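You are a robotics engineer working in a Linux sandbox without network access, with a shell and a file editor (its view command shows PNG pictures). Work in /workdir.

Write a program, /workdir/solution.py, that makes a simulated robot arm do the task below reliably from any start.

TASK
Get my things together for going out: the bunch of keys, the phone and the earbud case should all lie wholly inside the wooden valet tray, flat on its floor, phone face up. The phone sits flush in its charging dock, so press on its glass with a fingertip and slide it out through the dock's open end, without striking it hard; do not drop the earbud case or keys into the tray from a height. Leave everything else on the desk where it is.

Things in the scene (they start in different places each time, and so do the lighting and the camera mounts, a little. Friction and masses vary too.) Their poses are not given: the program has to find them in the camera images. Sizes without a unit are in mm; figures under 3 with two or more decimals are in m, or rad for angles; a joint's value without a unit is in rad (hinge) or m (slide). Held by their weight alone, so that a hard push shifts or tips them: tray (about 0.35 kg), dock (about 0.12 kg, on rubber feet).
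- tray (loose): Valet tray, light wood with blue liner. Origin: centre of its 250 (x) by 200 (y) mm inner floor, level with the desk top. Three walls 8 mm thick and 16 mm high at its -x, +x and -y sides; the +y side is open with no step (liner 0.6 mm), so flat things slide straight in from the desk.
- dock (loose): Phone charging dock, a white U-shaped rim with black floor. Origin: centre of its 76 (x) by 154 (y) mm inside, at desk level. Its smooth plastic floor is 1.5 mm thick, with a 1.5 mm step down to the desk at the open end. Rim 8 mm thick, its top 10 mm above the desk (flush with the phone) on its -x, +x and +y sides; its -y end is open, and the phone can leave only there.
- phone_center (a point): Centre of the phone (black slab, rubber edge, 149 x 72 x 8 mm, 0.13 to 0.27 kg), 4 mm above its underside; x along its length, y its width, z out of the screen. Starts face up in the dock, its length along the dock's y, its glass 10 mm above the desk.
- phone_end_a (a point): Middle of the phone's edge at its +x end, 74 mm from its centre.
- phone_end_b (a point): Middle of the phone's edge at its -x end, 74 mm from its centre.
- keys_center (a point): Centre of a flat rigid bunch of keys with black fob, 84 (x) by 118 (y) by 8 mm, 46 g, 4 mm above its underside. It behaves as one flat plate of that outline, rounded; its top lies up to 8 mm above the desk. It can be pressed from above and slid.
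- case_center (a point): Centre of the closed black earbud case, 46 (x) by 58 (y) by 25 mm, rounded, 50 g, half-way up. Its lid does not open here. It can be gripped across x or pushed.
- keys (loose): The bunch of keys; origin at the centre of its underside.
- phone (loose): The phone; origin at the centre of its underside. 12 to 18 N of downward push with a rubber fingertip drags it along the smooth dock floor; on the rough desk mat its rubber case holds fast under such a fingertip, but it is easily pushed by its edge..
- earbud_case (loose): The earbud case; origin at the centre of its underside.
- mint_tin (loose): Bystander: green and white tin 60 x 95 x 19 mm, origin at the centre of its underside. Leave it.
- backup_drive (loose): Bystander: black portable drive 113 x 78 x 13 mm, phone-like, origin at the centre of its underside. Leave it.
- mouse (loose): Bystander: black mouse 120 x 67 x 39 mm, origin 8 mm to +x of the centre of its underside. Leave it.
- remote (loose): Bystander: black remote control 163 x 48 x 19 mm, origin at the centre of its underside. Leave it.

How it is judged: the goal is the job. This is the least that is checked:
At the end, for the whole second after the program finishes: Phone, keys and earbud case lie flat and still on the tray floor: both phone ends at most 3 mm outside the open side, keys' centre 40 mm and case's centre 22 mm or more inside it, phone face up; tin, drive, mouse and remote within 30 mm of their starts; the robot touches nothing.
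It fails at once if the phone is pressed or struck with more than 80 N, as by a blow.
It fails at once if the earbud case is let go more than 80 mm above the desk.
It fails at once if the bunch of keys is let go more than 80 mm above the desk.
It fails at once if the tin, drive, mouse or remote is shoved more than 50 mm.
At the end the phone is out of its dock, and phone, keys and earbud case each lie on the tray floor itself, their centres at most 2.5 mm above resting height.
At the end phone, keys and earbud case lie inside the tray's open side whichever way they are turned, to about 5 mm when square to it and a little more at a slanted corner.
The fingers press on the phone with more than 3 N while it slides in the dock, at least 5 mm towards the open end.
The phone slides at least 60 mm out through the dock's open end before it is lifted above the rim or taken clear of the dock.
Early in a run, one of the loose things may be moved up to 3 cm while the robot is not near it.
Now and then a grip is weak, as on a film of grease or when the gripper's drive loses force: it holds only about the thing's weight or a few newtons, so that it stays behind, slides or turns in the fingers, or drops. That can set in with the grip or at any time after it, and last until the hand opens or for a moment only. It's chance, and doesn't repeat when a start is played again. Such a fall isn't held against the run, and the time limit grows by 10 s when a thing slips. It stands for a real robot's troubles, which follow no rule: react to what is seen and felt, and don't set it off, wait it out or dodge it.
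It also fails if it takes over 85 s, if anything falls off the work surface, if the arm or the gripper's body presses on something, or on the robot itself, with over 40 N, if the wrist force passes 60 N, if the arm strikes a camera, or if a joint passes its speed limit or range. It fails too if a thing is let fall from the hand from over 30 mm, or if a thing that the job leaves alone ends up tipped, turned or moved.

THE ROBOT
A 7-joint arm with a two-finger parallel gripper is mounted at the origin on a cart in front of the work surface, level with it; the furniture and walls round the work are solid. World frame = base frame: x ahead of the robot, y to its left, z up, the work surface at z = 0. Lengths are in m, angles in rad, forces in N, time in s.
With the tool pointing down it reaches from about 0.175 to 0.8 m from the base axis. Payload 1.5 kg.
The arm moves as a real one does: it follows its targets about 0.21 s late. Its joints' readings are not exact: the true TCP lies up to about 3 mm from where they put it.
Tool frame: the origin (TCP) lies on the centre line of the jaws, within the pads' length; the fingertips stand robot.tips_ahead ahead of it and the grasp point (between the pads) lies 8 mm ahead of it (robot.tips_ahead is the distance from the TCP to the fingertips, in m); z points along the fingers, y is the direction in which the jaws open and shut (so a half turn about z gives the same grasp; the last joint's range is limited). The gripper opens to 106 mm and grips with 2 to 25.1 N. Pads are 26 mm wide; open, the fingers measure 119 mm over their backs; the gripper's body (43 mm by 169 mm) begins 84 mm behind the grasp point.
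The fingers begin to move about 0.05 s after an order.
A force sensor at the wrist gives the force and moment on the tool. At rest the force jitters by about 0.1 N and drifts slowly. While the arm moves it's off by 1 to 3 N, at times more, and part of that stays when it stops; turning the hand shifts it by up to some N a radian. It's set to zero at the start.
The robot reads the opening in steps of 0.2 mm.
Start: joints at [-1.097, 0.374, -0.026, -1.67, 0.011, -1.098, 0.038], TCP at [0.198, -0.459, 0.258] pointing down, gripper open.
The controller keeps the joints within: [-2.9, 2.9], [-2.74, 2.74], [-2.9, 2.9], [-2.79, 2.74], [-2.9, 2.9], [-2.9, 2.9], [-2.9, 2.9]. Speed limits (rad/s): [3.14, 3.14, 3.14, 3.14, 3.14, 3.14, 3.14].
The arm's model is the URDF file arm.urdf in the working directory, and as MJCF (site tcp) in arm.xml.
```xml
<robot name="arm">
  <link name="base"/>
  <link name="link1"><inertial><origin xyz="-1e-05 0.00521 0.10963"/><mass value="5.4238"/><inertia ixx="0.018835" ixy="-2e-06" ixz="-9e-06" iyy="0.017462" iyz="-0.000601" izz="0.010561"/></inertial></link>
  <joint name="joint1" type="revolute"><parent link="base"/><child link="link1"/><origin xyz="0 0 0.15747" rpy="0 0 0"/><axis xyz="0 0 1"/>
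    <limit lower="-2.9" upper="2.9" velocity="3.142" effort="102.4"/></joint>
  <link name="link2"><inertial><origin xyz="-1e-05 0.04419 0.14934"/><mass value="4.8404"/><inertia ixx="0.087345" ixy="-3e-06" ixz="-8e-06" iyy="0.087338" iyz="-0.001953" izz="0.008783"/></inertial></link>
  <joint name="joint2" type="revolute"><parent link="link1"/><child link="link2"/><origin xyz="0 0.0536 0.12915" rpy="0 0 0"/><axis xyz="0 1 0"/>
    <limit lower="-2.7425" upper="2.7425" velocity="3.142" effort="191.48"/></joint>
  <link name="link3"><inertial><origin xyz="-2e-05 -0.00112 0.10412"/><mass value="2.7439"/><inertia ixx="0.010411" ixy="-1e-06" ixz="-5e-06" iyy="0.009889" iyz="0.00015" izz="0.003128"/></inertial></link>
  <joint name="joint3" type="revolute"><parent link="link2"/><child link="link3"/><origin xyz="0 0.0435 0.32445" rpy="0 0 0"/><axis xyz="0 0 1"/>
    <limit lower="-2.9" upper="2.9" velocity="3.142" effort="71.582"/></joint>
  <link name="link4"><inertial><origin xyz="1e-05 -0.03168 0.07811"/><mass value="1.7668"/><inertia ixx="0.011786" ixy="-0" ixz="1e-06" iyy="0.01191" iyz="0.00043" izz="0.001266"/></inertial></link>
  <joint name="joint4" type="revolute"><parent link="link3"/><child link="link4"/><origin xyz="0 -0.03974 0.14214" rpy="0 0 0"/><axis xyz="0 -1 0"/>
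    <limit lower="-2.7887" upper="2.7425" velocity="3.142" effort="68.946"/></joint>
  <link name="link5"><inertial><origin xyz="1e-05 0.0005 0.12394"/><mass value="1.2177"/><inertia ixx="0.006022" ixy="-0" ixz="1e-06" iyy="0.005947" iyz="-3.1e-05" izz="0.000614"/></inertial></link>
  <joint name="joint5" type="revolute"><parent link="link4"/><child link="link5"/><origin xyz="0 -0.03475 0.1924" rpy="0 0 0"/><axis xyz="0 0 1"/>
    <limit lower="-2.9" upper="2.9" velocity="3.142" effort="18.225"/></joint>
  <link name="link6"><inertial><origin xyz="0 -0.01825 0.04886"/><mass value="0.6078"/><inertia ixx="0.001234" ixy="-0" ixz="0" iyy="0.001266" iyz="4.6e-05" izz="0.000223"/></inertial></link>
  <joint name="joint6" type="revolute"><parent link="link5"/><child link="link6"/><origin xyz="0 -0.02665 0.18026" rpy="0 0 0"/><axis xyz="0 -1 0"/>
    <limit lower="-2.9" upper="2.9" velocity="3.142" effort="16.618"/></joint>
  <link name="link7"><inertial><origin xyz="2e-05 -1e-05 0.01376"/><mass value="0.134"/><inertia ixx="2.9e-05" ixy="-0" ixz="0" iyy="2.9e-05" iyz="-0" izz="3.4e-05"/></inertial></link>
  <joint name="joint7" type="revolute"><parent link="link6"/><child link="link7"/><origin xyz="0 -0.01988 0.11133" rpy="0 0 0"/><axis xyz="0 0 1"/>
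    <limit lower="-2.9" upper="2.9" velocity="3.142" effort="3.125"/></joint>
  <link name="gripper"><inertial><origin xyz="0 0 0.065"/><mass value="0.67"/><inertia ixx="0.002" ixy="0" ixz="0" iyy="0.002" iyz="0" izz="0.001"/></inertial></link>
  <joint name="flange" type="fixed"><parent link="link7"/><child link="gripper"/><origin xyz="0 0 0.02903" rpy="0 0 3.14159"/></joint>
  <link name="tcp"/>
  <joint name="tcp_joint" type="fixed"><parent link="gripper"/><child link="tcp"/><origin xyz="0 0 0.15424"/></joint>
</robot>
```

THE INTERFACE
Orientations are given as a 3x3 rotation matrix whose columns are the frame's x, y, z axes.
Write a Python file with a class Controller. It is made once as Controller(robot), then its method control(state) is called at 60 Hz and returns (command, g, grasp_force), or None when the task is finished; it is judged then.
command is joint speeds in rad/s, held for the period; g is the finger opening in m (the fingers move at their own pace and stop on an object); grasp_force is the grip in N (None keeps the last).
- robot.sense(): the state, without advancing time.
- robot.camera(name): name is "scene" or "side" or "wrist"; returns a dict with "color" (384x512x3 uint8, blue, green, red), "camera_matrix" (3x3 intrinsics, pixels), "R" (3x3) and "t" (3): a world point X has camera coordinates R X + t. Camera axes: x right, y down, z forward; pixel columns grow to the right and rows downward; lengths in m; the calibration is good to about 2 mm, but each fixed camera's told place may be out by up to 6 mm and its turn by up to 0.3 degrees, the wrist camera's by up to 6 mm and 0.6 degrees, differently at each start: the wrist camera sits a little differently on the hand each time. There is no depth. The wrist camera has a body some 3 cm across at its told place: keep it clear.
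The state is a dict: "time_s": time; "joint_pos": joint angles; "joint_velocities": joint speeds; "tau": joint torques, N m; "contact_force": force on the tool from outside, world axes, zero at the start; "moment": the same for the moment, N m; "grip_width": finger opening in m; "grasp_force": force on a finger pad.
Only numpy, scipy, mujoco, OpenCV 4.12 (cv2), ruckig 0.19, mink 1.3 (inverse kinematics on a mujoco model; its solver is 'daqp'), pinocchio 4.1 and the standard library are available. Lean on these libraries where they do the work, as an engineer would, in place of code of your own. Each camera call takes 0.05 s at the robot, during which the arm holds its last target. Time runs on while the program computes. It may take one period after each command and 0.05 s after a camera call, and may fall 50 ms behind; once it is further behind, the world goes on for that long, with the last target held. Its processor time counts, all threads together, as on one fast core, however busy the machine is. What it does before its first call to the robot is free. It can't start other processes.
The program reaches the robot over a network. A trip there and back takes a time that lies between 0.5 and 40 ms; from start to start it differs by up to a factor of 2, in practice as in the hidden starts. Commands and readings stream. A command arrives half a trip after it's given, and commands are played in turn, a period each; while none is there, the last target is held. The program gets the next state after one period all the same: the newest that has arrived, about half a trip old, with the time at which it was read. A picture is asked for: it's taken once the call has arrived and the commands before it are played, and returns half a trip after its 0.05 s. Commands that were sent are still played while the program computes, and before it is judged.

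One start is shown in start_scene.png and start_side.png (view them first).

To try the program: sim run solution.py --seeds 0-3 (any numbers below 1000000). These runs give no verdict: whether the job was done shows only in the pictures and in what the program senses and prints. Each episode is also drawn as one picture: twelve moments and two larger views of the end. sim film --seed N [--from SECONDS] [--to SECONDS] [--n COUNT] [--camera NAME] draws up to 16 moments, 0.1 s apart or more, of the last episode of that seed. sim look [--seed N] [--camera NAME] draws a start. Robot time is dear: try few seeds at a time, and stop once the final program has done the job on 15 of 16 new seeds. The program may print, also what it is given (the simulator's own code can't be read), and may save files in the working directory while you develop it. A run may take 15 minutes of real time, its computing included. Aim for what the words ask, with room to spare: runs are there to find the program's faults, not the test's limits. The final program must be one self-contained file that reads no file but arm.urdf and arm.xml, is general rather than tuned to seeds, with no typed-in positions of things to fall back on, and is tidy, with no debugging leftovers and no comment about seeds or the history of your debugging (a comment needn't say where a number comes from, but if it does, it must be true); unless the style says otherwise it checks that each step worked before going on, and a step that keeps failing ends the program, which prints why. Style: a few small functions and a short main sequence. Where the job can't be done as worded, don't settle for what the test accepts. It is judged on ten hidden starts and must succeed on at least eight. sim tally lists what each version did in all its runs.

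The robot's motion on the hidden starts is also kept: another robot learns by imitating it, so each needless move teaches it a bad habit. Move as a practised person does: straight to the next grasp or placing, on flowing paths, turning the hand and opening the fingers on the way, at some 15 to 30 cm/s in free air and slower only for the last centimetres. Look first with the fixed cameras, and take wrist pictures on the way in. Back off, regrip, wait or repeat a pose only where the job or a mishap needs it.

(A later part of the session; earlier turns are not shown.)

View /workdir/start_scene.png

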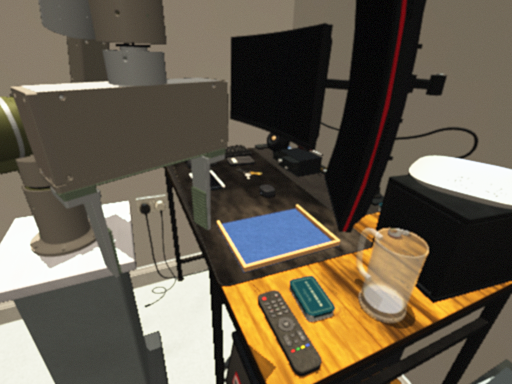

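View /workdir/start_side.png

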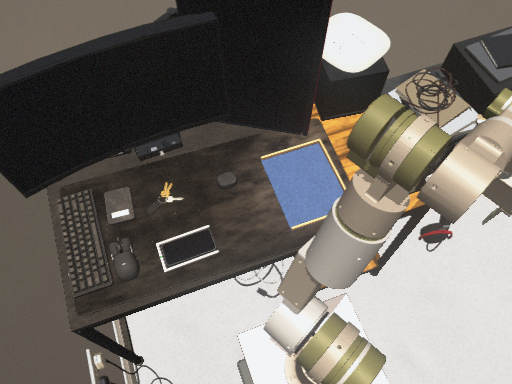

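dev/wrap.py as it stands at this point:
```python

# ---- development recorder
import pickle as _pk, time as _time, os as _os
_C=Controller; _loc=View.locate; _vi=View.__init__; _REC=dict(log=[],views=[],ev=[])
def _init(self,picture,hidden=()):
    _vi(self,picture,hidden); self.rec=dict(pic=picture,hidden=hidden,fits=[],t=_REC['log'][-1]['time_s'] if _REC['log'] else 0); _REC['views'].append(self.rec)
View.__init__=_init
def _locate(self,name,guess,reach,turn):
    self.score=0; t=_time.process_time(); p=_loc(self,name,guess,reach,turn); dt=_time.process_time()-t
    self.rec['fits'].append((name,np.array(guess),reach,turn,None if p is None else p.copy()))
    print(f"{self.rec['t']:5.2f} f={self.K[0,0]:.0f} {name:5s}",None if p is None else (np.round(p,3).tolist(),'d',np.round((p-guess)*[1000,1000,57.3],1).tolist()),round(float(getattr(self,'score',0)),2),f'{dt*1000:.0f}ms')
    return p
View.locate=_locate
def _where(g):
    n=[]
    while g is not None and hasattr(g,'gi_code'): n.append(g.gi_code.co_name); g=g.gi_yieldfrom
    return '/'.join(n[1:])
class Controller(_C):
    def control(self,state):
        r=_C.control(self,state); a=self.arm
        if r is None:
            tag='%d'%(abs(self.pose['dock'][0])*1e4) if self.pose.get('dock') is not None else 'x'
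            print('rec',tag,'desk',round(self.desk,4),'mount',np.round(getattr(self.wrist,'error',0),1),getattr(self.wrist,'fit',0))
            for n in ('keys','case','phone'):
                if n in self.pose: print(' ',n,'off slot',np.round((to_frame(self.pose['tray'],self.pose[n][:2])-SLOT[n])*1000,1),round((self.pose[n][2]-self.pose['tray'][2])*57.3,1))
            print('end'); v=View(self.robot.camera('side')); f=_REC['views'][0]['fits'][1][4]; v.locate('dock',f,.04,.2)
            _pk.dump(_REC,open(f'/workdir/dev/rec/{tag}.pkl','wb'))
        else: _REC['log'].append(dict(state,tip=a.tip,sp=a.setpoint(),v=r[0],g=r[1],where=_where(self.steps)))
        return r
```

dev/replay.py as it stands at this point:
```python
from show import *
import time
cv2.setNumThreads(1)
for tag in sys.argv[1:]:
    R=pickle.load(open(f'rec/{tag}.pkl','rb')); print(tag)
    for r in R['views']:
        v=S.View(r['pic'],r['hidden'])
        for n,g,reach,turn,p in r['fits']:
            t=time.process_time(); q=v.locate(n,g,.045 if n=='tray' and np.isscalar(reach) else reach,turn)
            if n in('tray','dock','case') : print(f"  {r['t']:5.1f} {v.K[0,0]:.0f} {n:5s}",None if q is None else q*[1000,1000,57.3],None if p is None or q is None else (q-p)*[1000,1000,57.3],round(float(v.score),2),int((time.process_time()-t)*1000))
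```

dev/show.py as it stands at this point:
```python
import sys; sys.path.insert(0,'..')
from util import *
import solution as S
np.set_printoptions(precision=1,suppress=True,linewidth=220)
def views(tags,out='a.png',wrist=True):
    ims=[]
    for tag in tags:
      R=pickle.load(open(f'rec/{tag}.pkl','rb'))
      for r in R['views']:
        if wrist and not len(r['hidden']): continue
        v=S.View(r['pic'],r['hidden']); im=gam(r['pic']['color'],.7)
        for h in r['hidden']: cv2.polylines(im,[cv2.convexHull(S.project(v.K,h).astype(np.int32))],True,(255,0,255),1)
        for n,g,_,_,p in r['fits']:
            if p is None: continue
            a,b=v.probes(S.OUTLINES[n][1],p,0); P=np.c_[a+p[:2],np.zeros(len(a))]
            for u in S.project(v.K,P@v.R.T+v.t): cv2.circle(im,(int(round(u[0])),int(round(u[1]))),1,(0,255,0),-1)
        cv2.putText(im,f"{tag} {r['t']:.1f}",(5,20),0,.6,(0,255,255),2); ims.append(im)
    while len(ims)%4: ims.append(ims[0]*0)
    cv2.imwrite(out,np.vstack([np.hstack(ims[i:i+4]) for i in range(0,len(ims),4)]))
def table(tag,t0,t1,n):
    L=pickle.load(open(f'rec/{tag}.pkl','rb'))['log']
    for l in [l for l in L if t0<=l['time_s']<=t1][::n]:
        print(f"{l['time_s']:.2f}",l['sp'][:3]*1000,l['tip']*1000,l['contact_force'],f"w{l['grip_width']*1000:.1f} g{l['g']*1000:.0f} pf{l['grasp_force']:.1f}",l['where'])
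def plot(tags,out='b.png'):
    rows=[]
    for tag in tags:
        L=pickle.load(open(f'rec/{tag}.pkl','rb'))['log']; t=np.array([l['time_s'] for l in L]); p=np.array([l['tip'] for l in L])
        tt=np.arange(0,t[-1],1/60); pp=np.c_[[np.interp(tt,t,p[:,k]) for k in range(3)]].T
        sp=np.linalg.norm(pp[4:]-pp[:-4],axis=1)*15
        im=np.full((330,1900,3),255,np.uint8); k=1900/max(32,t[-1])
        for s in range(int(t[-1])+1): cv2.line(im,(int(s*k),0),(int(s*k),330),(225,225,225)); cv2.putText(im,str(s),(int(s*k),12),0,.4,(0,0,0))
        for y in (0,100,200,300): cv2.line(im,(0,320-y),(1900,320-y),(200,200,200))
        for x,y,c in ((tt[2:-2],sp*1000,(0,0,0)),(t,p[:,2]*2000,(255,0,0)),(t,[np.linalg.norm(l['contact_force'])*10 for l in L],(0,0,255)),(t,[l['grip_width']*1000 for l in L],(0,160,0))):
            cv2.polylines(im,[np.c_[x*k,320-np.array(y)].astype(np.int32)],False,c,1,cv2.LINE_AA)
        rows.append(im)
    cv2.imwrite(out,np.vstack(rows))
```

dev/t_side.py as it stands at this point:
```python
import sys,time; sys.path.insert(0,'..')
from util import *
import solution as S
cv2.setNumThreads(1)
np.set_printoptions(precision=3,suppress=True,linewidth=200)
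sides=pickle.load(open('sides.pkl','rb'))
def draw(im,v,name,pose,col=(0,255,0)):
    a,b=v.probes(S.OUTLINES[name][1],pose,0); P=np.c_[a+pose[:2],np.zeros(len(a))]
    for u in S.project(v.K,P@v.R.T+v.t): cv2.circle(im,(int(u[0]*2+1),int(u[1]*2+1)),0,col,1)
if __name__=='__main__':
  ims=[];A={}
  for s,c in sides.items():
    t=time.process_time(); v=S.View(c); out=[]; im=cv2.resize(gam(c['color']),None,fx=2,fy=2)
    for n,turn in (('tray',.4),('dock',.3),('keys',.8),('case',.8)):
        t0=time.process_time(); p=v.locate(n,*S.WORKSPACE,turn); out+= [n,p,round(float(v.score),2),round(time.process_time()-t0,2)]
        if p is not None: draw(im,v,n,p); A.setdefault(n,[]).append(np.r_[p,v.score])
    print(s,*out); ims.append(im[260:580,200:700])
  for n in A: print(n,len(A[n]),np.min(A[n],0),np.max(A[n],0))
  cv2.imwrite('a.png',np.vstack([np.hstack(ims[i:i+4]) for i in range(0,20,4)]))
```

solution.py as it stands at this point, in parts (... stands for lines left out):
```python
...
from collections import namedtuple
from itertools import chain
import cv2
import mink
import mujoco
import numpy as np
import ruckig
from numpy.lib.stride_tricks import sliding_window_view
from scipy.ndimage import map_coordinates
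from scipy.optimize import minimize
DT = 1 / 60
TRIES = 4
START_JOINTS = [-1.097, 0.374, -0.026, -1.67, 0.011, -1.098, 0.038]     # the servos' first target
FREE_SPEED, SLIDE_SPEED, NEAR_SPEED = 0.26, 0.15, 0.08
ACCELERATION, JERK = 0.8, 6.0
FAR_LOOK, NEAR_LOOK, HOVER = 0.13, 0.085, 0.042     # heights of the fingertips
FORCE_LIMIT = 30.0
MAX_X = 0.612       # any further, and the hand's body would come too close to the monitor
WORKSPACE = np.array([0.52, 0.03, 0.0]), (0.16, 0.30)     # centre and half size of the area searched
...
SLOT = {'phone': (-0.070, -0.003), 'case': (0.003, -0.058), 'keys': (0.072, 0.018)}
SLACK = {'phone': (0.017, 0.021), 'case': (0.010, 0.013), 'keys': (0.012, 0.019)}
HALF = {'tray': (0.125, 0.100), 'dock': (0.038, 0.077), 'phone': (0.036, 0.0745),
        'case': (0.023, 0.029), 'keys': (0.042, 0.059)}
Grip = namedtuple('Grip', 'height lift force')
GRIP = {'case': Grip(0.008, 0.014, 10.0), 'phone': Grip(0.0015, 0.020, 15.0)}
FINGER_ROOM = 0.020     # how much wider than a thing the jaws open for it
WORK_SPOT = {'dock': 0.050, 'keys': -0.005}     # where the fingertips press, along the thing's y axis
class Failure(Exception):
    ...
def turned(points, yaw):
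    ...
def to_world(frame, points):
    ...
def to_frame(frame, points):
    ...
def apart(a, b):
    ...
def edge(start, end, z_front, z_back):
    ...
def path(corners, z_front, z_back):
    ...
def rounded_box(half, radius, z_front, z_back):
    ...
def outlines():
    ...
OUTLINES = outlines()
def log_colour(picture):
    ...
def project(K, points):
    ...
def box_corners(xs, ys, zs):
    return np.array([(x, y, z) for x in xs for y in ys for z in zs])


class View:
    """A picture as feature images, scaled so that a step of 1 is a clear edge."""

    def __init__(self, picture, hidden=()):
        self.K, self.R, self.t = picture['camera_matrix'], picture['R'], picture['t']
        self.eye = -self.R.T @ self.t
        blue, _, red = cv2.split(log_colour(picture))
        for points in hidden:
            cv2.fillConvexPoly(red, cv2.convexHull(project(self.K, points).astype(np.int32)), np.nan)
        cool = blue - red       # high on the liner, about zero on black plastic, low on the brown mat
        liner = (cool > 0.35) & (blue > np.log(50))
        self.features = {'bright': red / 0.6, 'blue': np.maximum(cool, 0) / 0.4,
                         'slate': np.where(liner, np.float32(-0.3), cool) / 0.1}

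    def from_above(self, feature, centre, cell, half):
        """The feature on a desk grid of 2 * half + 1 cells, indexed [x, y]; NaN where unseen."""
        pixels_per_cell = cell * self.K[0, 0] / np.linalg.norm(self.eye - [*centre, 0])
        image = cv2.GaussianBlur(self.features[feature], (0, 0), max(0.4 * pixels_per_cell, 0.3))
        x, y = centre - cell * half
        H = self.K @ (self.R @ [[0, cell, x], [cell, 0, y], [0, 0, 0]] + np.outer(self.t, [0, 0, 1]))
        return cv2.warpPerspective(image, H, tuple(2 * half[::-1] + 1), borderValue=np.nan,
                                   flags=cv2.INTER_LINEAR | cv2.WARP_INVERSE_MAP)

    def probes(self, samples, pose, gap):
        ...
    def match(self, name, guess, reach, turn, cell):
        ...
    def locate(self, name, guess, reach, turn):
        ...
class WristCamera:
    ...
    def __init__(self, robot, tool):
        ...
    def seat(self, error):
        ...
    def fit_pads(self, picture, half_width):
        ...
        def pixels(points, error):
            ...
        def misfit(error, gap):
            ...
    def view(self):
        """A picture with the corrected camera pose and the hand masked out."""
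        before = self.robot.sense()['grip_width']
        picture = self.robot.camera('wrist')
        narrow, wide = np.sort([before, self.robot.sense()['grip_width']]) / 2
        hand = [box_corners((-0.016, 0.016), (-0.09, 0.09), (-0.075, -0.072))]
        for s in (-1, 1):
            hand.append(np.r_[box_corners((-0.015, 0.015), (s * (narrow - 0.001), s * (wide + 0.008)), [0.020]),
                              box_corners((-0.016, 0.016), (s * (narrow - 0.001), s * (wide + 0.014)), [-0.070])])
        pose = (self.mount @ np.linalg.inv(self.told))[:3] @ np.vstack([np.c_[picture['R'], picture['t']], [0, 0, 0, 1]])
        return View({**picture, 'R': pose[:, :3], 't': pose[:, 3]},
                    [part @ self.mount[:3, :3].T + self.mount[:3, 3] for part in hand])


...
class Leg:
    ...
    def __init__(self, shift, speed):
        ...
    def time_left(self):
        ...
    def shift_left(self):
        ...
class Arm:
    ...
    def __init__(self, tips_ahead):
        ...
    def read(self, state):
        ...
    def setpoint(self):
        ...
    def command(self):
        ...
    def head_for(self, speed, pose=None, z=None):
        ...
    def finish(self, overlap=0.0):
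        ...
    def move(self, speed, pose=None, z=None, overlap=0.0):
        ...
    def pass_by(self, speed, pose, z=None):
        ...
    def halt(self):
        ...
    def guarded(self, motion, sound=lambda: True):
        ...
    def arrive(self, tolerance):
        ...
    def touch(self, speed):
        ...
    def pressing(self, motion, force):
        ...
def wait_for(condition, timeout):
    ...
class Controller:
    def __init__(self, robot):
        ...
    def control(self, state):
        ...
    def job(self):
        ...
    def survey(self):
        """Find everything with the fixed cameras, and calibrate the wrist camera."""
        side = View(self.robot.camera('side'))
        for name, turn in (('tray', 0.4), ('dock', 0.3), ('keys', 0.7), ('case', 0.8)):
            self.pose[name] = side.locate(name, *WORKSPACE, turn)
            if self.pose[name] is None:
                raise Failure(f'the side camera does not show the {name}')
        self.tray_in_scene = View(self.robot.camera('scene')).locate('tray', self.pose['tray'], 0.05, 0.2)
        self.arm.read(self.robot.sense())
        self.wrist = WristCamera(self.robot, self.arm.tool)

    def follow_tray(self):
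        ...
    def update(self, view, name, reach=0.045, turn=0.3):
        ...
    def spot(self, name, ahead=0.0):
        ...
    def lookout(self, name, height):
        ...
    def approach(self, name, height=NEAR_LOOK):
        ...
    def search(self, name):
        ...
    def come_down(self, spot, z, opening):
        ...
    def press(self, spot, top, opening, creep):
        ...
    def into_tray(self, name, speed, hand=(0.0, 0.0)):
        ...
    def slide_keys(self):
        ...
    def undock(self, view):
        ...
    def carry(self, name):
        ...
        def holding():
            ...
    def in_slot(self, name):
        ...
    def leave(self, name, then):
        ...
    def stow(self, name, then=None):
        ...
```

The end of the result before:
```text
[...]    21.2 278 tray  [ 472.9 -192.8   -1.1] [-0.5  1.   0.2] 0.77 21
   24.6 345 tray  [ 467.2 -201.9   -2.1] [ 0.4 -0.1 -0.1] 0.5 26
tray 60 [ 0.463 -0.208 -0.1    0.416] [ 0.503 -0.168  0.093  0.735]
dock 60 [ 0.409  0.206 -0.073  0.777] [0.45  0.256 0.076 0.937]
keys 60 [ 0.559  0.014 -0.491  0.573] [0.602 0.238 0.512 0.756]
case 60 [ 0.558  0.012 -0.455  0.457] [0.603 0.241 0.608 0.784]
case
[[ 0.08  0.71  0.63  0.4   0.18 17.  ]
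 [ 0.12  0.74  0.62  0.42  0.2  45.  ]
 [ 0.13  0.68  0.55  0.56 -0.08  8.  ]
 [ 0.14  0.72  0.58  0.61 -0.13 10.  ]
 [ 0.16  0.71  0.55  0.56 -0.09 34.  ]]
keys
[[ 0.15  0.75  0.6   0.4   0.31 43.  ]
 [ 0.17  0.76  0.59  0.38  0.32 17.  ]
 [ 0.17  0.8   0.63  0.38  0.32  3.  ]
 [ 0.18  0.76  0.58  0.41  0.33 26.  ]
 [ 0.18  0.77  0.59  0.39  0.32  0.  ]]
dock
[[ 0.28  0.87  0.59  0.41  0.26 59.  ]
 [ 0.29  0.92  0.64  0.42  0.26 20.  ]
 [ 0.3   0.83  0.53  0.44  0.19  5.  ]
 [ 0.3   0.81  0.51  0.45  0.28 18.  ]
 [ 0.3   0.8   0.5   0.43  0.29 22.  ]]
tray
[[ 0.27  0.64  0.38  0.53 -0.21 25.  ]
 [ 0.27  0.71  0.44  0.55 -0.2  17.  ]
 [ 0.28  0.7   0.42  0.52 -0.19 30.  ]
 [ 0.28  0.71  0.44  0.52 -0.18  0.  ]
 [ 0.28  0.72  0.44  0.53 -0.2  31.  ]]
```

```bash
cd /workdir/dev; cat > t_col.py <<'E'
from show import *
np.set_printoptions(precision=2)
sides=pickle.load(open('sides.pkl','rb')); A=[]
for s,c in sides.items():
    L=S.log_colour(c); v=S.View(c); u=S.project(v.K,np.array([[.52,-.16,0],[.45,.05,0]])@v.R.T+v.t).astype(int)
    p=L[u[0,1]-8:u[0,1]+8,u[0,0]-8:u[0,0]+8].mean((0,1)); q=L[u[1,1]-8:u[1,1]+8,u[1,0]-8:u[1,0]+8].mean((0,1))
    w=S.log_colour({'color':cv2.imread(f'../looks/wrist_{s}.png')}) if s<40 else None
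    if w is not None:
        cw=(w[...,0]-w[...,2])[230:290,:30]; m=cw>.25; wl=(np.median(cw[m]),np.exp(np.median(w[230:290,:30,0][m]))) if m.sum()>200 else (np.nan,np.nan)
    else: wl=(np.nan,np.nan)
    A.append((p[0]-p[2],np.exp(p[0]),q[0]-q[2],*wl,s))
A=np.array(sorted(A)); print(A[:8],A[-3:],np.nanmin(A,0),np.nanmax(A,0),sep='\n')
for f in glob.glob('rec/*.pkl'):
    R=pickle.load(open(f,'rb')); o=[]
    for r in R['views']:
        if len(r['hidden']):
            L=S.log_colour(r['pic']); c=L[...,0]-L[...,2]; m=(c>.25)&(L[...,0]>np.log(40))
            if m.sum()>20000: o.append((*np.percentile(c[m],[5,50]),np.exp(np.percentile(L[...,0][m],5))))
    print(f,np.array(o).ravel())
E
python t_col.py
```

```text
[[  0.44 156.12  -0.31   0.59 104.87  17.  ]
 [  0.45 162.88  -0.23   0.63  99.81  22.  ]
 [  0.45 168.6   -0.23   0.58 108.07  34.  ]
 [  0.45 157.27  -0.26   0.62  92.37  10.  ]
 [  0.45 173.2   -0.27   0.61 118.7    8.  ]
 [  0.47 159.72  -0.22   0.62 106.04  39.  ]
 [  0.47 155.45  -0.26   0.6  102.63  23.  ]
 [  0.47 160.73  -0.27   0.59 100.75   1.  ]]
[[  0.61 184.78  -0.19   0.74 113.56  30.  ]
 [  0.63 183.77  -0.13   0.75 111.18  33.  ]
 [  0.65 206.76  -0.2    0.75 116.7    6.  ]]
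[  0.44 150.09  -0.31   0.58  84.87   0.  ]
[  0.65 206.76  -0.13   0.75 137.97  59.  ]
rec/4502.pkl [  0.54   0.6  239.42   0.68   0.72 108.53   0.69   0.72 109.45   0.53   0.71 130.6 ]
rec/4233.pkl [  0.43   0.5  225.59   0.43   0.55  94.16   0.39   0.53 104.24   0.38   0.55  93.31]
rec/4145.pkl [  0.5    0.54 230.     0.55   0.62  87.87   0.54   0.62  78.67   0.48   0.62  73.49]
rec/4442.pkl [  0.43   0.49 239.76   0.58   0.6  110.34   0.53   0.59 114.83   0.48   0.6  105.36]
rec/4298.pkl [  0.48   0.57 151.3    0.6    0.64 141.32   0.61   0.65 101.52   0.5    0.65  92.7 ]
rec/4346.pkl [  0.48   0.52 235.85   0.56   0.61 102.47   0.45   0.58 116.99   0.41   0.61 104.8 ]
```

```bash
cd /workdir; python - <<'E'
s=open('solution.py').read()
def rep(a,b):
    global s
    assert s.count(a)==1,(s.count(a),a); s=s.replace(a,b)
rep("""    def __init__(self, picture, hidden=()):
""","""    def __init__(self, picture):
""")
rep("""        for points in hidden:
            cv2.fillConvexPoly(red, cv2.convexHull(project(self.K, points).astype(np.int32)), np.nan)
""","")
rep("cool > 0.35","cool > 0.3")
rep("""    def from_above(""","""    def hide(self, points):
        \"\"\"Blank out what a convex body covers, given by its corners in the camera's frame.\"\"\"
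        for image in self.features.values():
            cv2.fillConvexPoly(image, cv2.convexHull(project(self.K, points).astype(np.int32)), np.nan)

    def hide_thing(self, name, pose):
        x, y = np.add(HALF[name], 0.010)
        corners = box_corners((-x, x), (-y, y), [0.0])
        corners[:, :2] = to_world(pose, corners[:, :2])
        self.hide(corners @ self.R.T + self.t)

    def from_above(""")
rep("""        return View({**picture, 'R': pose[:, :3], 't': pose[:, 3]},
                    [part @ self.mount[:3, :3].T + self.mount[:3, 3] for part in hand])
""","""        view = View({**picture, 'R': pose[:, :3], 't': pose[:, 3]})
        for part in hand:
            view.hide(part @ self.mount[:3, :3].T + self.mount[:3, 3])
        return view
""")
rep("""does not show the {name}')
""","""does not show the {name}')
            side.hide_thing(name, self.pose[name])
""")
open('solution.py','w').write(s)
w=open('dev/wrap.py').read()
w=w.replace("def _init(self,picture,hidden=()):\n    _vi(self,picture,hidden); self.rec=dict(pic=picture,hidden=hidden,","_hide=View.hide\ndef _h(self,p):\n    _hide(self,p)\n    if self.K[0,0]<400: self.rec['hidden'].append(p)\nView.hide=_h\ndef _init(self,picture):\n    _vi(self,picture); self.rec=dict(pic=picture,hidden=[],")
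open('dev/wrap.py','w').write(w)
t=open('dev/show.py').read()
t=t.replace("v=S.View(r['pic'],r['hidden'])","v=mk(r)").replace("def views(","def mk(r):\n    v=S.View(r['pic']); [v.hide(h) for h in r['hidden']]; return v\ndef views(")
open('dev/show.py','w').write(t)
t=open('dev/replay.py').read().replace("S.View(r['pic'],r['hidden'])","mk(r)"); open('dev/replay.py','w').write(t)
t=open('dev/t_side.py').read().replace("        if p is not None: draw","        if p is not None: v.hide_thing(n,p); draw"); open('dev/t_side.py','w').write(t)
E
cat > dev/drop.py <<'E'

_D=Controller
class Controller(_D):
    done=None; n=0
    def control(self,state):
        r=_D.control(self,state)
        if r is None: return r
        if self.done is None:
            self.done=set(); rng=np.random.default_rng(int(self.pose['dock'][0]*1e5)); self.at={'case':rng.uniform(-.04,.2),'phone':rng.uniform(-.02,.2)}
        name='phone' if 'phone' in self.pose else 'case'
        if _where(self.steps).startswith('stow/carry/guarded') and name not in self.done and to_frame(self.pose['tray'],self.arm.tip[:2])[1]<self.at[name]:
            self.done.add(name); self.n=30; self.w=state['grip_width']+.008; print('DROP',name,state['time_s'],self.arm.tip.round(3))
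        if self.n>0:
            self.n-=1
            if self.n>12: return r[0],self.w,r[2]
        return r
E
(cd dev; python t_side.py | tail -4); cat solution.py dev/wrap.py dev/drop.py > dev/dbg.py; sim run dev/dbg.py --seeds 7-9 | grep -v "f=278"
```

```text
tray 60 [ 0.463 -0.208 -0.1    0.416] [ 0.503 -0.168  0.093  0.735]
dock 60 [ 0.409  0.206 -0.073  0.777] [0.45  0.256 0.076 0.937]
keys 60 [ 0.559  0.014 -0.491  0.573] [0.602 0.238 0.512 0.756]
case 60 [ 0.558  0.012 -0.455  0.457] [0.603 0.241 0.608 0.784]
seed 7: ran (34.01 s)
  peaks (forces smoothed over 0.04 s; joint_speed as a share of its limit): {'wrist_N': 27.11, 'joint_speed': 0.23}
  printed:
     0.00 f=443 tray  ([0.491, -0.165, -0.055], 'd', [-29.4, -194.6, -3.1]) 0.6 32ms
     0.00 f=443 dock  ([0.42, 0.257, 0.054], 'd', [-99.7, 227.0, 3.1]) 0.92 48ms
     0.00 f=443 keys  ([0.569, 0.042, 0.059], 'd', [49.4, 12.0, 3.4]) 0.63 136ms
     0.00 f=443 case  ([0.602, 0.239, 0.467], 'd', [82.1, 208.6, 26.7]) 0.6 49ms
     2.81 f=345 keys  ([0.57, 0.036, 0.051], 'd', [0.9, -5.7, -0.4]) 0.97 20ms
     2.81 f=345 tray  ([0.487, -0.169, -0.063], 'd', [-3.2, -4.8, -0.5]) 0.52 24ms
     6.66 f=345 tray  ([0.49, -0.169, -0.062], 'd', [2.4, 0.0, 0.0]) 0.37 28ms
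     6.66 f=345 keys  ([0.56, -0.154, -0.125], 'd', [0.0, 2.4, -3.6]) 0.83 20ms
     8.29 f=345 case  ([0.626, 0.241, 0.261], 'd', [24.1, 2.0, -11.8]) 0.55 16ms
    DROP case 11.8417 [ 0.501 -0.077  0.025]
    The case did not get to the right place in the tray; looking again.
    13.86 f=345 case  ([0.503, -0.118, 0.012], 'd', [4.6, -11.2, 4.2]) 1.0 32ms
    17.50 f=345 tray  ([0.488, -0.17, -0.059], 'd', [-1.9, -0.7, 0.2]) 0.41 16ms
    17.50 f=345 case  ([0.49, -0.227, -0.082], 'd', [1.2, 0.9, -1.2]) 1.0 8ms
    19.67 f=345 dock  ([0.422, 0.252, 0.043], 'd', [1.9, -5.0, -0.7]) 0.76 20ms
    19.67 f=345 phone ([0.422, 0.253, 0.052], 'd', [-0.1, 1.5, 0.5]) 0.75 16ms
    23.96 f=345 phone ([0.432, 0.098, 0.052], 'd', [2.8, 5.1, 0.5]) 0.95 20ms
    DROP phone 26.6667 [ 0.423 -0.083  0.024]
    The phone did not get to the right place in the tray; looking again.
    28.57 f=345 phone ([0.422, -0.121, -0.048], 'd', [-4.0, -72.2, 0.6]) 0.85 44ms
    32.53 f=345 tray  ([0.488, -0.17, -0.064], 'd', [0.4, 0.5, -0.3]) 0.49 20ms
    32.53 f=345 phone ([0.418, -0.169, -0.061], 'd', [-0.1, 0.2, -0.1]) 1.0 20ms
    The keys, the earbud case and the phone are in the tray.
    rec 4222 desk 0.0019 mount [ 0.2 -1.9 -0.7 -1.7] -0.730408251285553
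      keys off slot [-1.1  2.6] -3.5
      case off slot [2.7 1.3] -1.1
      phone off slot [-0.4 -0.6] 0.1
    end
    32.53 f=443 dock  ([0.421, 0.256, 0.061], 'd', [1.1, -1.3, 0.4]) 0.9 16ms
seed 8: ran (32.82 s)
  peaks (forces smoothed over 0.04 s; joint_speed as a share of its limit): {'wrist_N': 19.15, 'joint_speed': 0.3}
  printed:
     0.00 f=443 tray  ([0.467, -0.176, 0.092], 'd', [-53.5, -205.7, 5.3]) 0.54 16ms
     0.00 f=443 dock  ([0.414, 0.22, 0.038], 'd', [-106.2, 190.0, 2.2]) 0.83 36ms
     0.00 f=443 keys  ([0.581, 0.035, -0.26], 'd', [61.4, 4.8, -14.9]) 0.62 132ms
     0.00 f=443 case  ([0.586, 0.19, 0.02], 'd', [65.7, 160.3, 1.2]) 0.45 48ms
     2.77 f=345 keys  ([0.582, 0.042, -0.259], 'd', [0.4, 7.2, 0.0]) 0.96 19ms
     2.77 f=345 tray  ([0.482, -0.162, 0.096], 'd', [15.3, 13.3, 0.2]) 0.53 24ms
     6.66 f=345 tray  ([0.484, -0.163, 0.084], 'd', [1.9, -1.0, -0.7]) 0.44 16ms
     6.66 f=345 keys  ([0.552, -0.135, -0.006], 'd', [0.1, 2.9, -5.8]) 0.84 12ms
     8.01 f=345 case  ([0.588, 0.199, -0.056], 'd', [2.4, 8.4, -4.4]) 0.74 19ms
    DROP case 10.9667 [ 0.482 -0.04   0.025]
    The case did not get to the right place in the tray; looking again.
    12.90 f=345 case  ([0.48, -0.076, 0.108], 'd', [-3.4, 26.5, 1.4]) 0.97 20ms
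    16.61 f=345 tray  ([0.48, -0.163, 0.093], 'd', [-3.6, 0.1, 0.5]) 0.41 19ms
    16.61 f=345 case  ([0.492, -0.219, 0.106], 'd', [0.7, 1.7, 1.2]) 0.95 16ms
    18.61 f=345 dock  ([0.414, 0.227, 0.034], 'd', [0.6, 7.1, -0.2]) 0.74 16ms
    18.61 f=345 phone ([0.414, 0.225, 0.023], 'd', [-0.3, -2.1, -0.6]) 0.75 8ms
    22.88 f=345 phone ([0.422, 0.072, 0.062], 'd', [2.2, 4.8, 1.6]) 1.0 20ms
    DROP phone 25.3333 [ 0.399 -0.046  0.024]
    The phone did not get to the right place in the tray; looking again.
    27.33 f=345 phone ([0.403, -0.083, 0.092], 'd', [2.4, -28.6, -0.1]) 1.0 52ms
    31.36 f=345 tray  ([0.482, -0.163, 0.092], 'd', [1.5, 0.2, -0.1]) 0.5 24ms
    31.36 f=345 phone ([0.41, -0.173, 0.093], 'd', [-0.3, 0.3, -0.0]) 1.0 16ms
    The keys, the earbud case and the phone are in the tray.
    rec 4144 desk 0.0019 mount [-0.9 -2.3 -0.6  1. ] -0.7358753085136414
      keys off slot [0.6 3.9] -5.6
      case off slot [2.5 1.1] 0.8
      phone off slot [-1.8  0.1] 0.1
    end
    31.36 f=443 dock  ([0.414, 0.22, 0.038], 'd', [0.1, -0.1, 0.0]) 0.84 16ms
seed 9: ran (29.16 s)
  peaks (forces smoothed over 0.04 s; joint_speed as a share of its limit): {'wrist_N': 19.72, 'joint_speed': 0.32}
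  printed:
     0.00 f=443 tray  ([0.479, -0.155, 0.094], 'd', [-41.2, -185.0, 5.4]) 0.48 28ms
     0.00 f=443 dock  ([0.425, 0.241, 0.019], 'd', [-94.9, 211.2, 1.1]) 0.86 56ms
     0.00 f=443 keys  ([0.563, 0.064, -0.343], 'd', [43.4, 33.7, -19.7]) 0.64 182ms
     0.00 f=443 case  ([0.565, 0.244, -0.382], 'd', [45.3, 214.2, -21.9]) 0.56 60ms
     2.80 f=345 keys  ([0.57, 0.05, -0.371], 'd', [6.4, -13.2, -1.6]) 0.95 20ms
     2.80 f=345 tray  ([0.469, -0.147, 0.082], 'd', [-10.0, 7.8, -0.7]) 0.48 22ms
     6.82 f=345 tray  ([0.471, -0.147, 0.077], 'd', [2.4, 0.0, -0.3]) 0.46 20ms
     6.82 f=345 keys  ([0.54, -0.119, -0.086], 'd', [0.5, 4.8, -9.6]) 0.83 17ms
     8.34 f=345 case  ([0.573, 0.235, -0.408], 'd', [7.6, -9.7, -1.5]) 0.83 16ms
    DROP case 11.9917 [ 0.477 -0.176  0.025]
    12.91 f=345 tray  ([0.469, -0.148, 0.079], 'd', [-2.5, -0.4, 0.1]) 0.42 16ms
    12.91 f=345 case  ([0.479, -0.196, 0.109], 'd', [-0.0, 8.5, 1.8]) 0.98 12ms
    14.90 f=345 dock  ([0.43, 0.232, 0.007], 'd', [5.0, -9.6, -0.7]) 0.77 20ms
    14.90 f=345 phone ([0.43, 0.23, 0.008], 'd', [-0.2, -1.5, 0.1]) 0.64 16ms
    19.23 f=345 phone ([0.434, 0.077, 0.043], 'd', [3.1, 4.8, 2.0]) 0.9 12ms
    DROP phone 21.6583 [ 0.391 -0.017  0.024]
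    The phone did not get to the right place in the tray; looking again.
    23.66 f=345 phone ([0.39, -0.053, 0.083], 'd', [-0.6, -15.1, 0.2]) 1.0 64ms
    27.69 f=345 tray  ([0.469, -0.149, 0.079], 'd', [0.7, -1.0, -0.0]) 0.51 28ms
    27.69 f=345 phone ([0.399, -0.156, 0.079], 'd', [-0.0, 0.7, -0.1]) 1.0 20ms
    The keys, the earbud case and the phone are in the tray.
    rec 4301 desk 0.0019 mount [ 0.4  2.1 -1.1 -1.2] -0.6190638542175293
      keys off slot [0.4 6.4] -9.5
      case off slot [2.4 9.8] 1.7
      phone off slot [-0.6  1.7] -0.0
    end
    27.69 f=443 dock  ([0.425, 0.241, 0.019], 'd', [0.1, 0.1, 0.0]) 0.81 16ms
seed 7 drawn, picture: /workdir/pics/film_12_7.png
seed 8 drawn, picture: /workdir/pics/film_12_8.png
seed 9 drawn, picture: /workdir/pics/film_12_9.png
3 run
```

```bash
cd /workdir/dev; python -c "
from show import *
views([4222,4301]); plot([4222,4144,4301]); table(4222,8.2,10.6,5)"
```

View /workdir/dev/a.png

View /workdir/dev/b.png

```text
8.21 [607.7 211.4  67.5] [606.1 159.5  82.6] [ 0.   0.9 -0. ] w75.0 g75 pf0.0 approach/wait_for
8.29 [605.7 223.5  57.5] [607.6 179.1  79.6] [ 0.8 -0.9 -0.3] w75.0 g75 pf0.0 approach/wait_for
8.45 [603.9 232.   48.8] [605.7 210.3  66.2] [ 0.3  2.  -0.8] w75.0 g94 pf0.0 stow/carry/come_down/move/finish
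8.53 [604.  237.3  43.7] [604.5 218.9  60.2] [-1.   0.7 -0.1] w84.0 g94 pf0.0 stow/carry/come_down/move/finish
8.62 [606.2 239.4  42.1] [605.3 224.7  55.1] [0.1 0.3 1.2] w92.6 g94 pf0.0 stow/carry/come_down/move/finish
8.70 [609.1 240.1  41.4] [604.1 231.6  48.9] [ 0.5 -0.3 -1.4] w94.1 g94 pf0.0 stow/carry/come_down/guarded
8.78 [611.3 240.5  37.6] [604.6 236.   45. ] [-0.9 -1.   0.1] w94.3 g94 pf0.0 stow/carry/come_down/guarded
8.87 [612.  240.6  31.2] [607.4 237.9  43. ] [ 0.7  0.1 -0.2] w94.5 g94 pf0.0 stow/carry/come_down/guarded
8.95 [612.  240.6  24.6] [609.6 239.2  40.3] [0.2 0.  0.9] w94.5 g94 pf0.0 stow/carry/come_down/guarded
9.03 [612.  240.6  17.9] [610.9 239.9  35.6] [0.  0.2 0.2] w94.5 g94 pf0.0 stow/carry/come_down/guarded
9.12 [612.  240.6  12. ] [611.5 240.1  29.7] [ 0.8 -0.3 -1.2] w94.5 g94 pf0.0 stow/carry/come_down/guarded
9.20 [612.  240.6   9.3] [611.9 240.5  23.4] [ 0.7 -0.2 -0.9] w94.5 g94 pf0.0 stow/carry/arrive/wait_for
9.28 [612.  240.6   9.1] [612.4 240.7  17.6] [ 0.5 -0.3 -0.6] w94.5 g94 pf0.0 stow/carry/arrive/wait_for
9.37 [612.  240.6   9.1] [612.6 240.9  13.5] [ 0.1 -0.4 -0.2] w94.5 g94 pf0.0 stow/carry/arrive/wait_for
9.45 [612.  240.6   9.1] [612.7 240.9  11.5] [-0.6 -0.2 -0.1] w94.5 g0 pf0.0 stow/carry/wait_for
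9.53 [612.  240.6   9.1] [612.7 240.9  10.7] [0.  0.3 0.1] w90.8 g0 pf0.0 stow/carry/wait_for
9.62 [612.  240.6   9.1] [612.6 240.8  10.3] [-0.1  0.4  0.3] w75.5 g0 pf0.0 stow/carry/wait_for
9.70 [612.  240.6   9.1] [612.8 240.8  10.1] [0.2 0.1 0.5] w57.5 g0 pf0.1 stow/carry/wait_for
9.86 [612.  240.6   9.2] [612.6 240.8  10. ] [0.  0.3 1.4] w45.1 g0 pf10.0 stow/carry/guarded
9.94 [612.  240.6  10.7] [612.6 240.8  10. ] [-0.   0.1  1.7] w45.1 g0 pf10.0 stow/carry/guarded
10.03 [612.  240.6  15.4] [612.6 240.8  10. ] [0.1 0.1 1.9] w45.1 g0 pf10.0 stow/carry/guarded
10.11 [612.  240.5  20.6] [612.6 240.8  10. ] [0.8 0.2 0.6] w45.1 g0 pf10.0 stow/carry/guarded
10.19 [611.1 238.5  23. ] [610.4 240.1  10.9] [-0.7 -0.4 -1.5] w45.1 g0 pf10.0 stow/carry/guarded
10.28 [608.4 231.8  23.1] [611.  240.3  15.6] [ 0.  -0.  -0.9] w45.1 g0 pf10.0 stow/carry/guarded
10.36 [603.5 220.   23.1] [611.5 240.5  20. ] [-0.1  0.3 -0.9] w45.1 g0 pf10.0 stow/carry/guarded
10.44 [596.6 203.2  23.1] [609.  237.1  21.8] [ 0.3  0.2 -0.4] w45.1 g0 pf10.0 stow/carry/guarded
10.53 [588.6 183.5  23.1] [605.6 228.2  22.3] [-0.  -0.9  0.5] w45.1 g0 pf10.0 stow/carry/guarded
```

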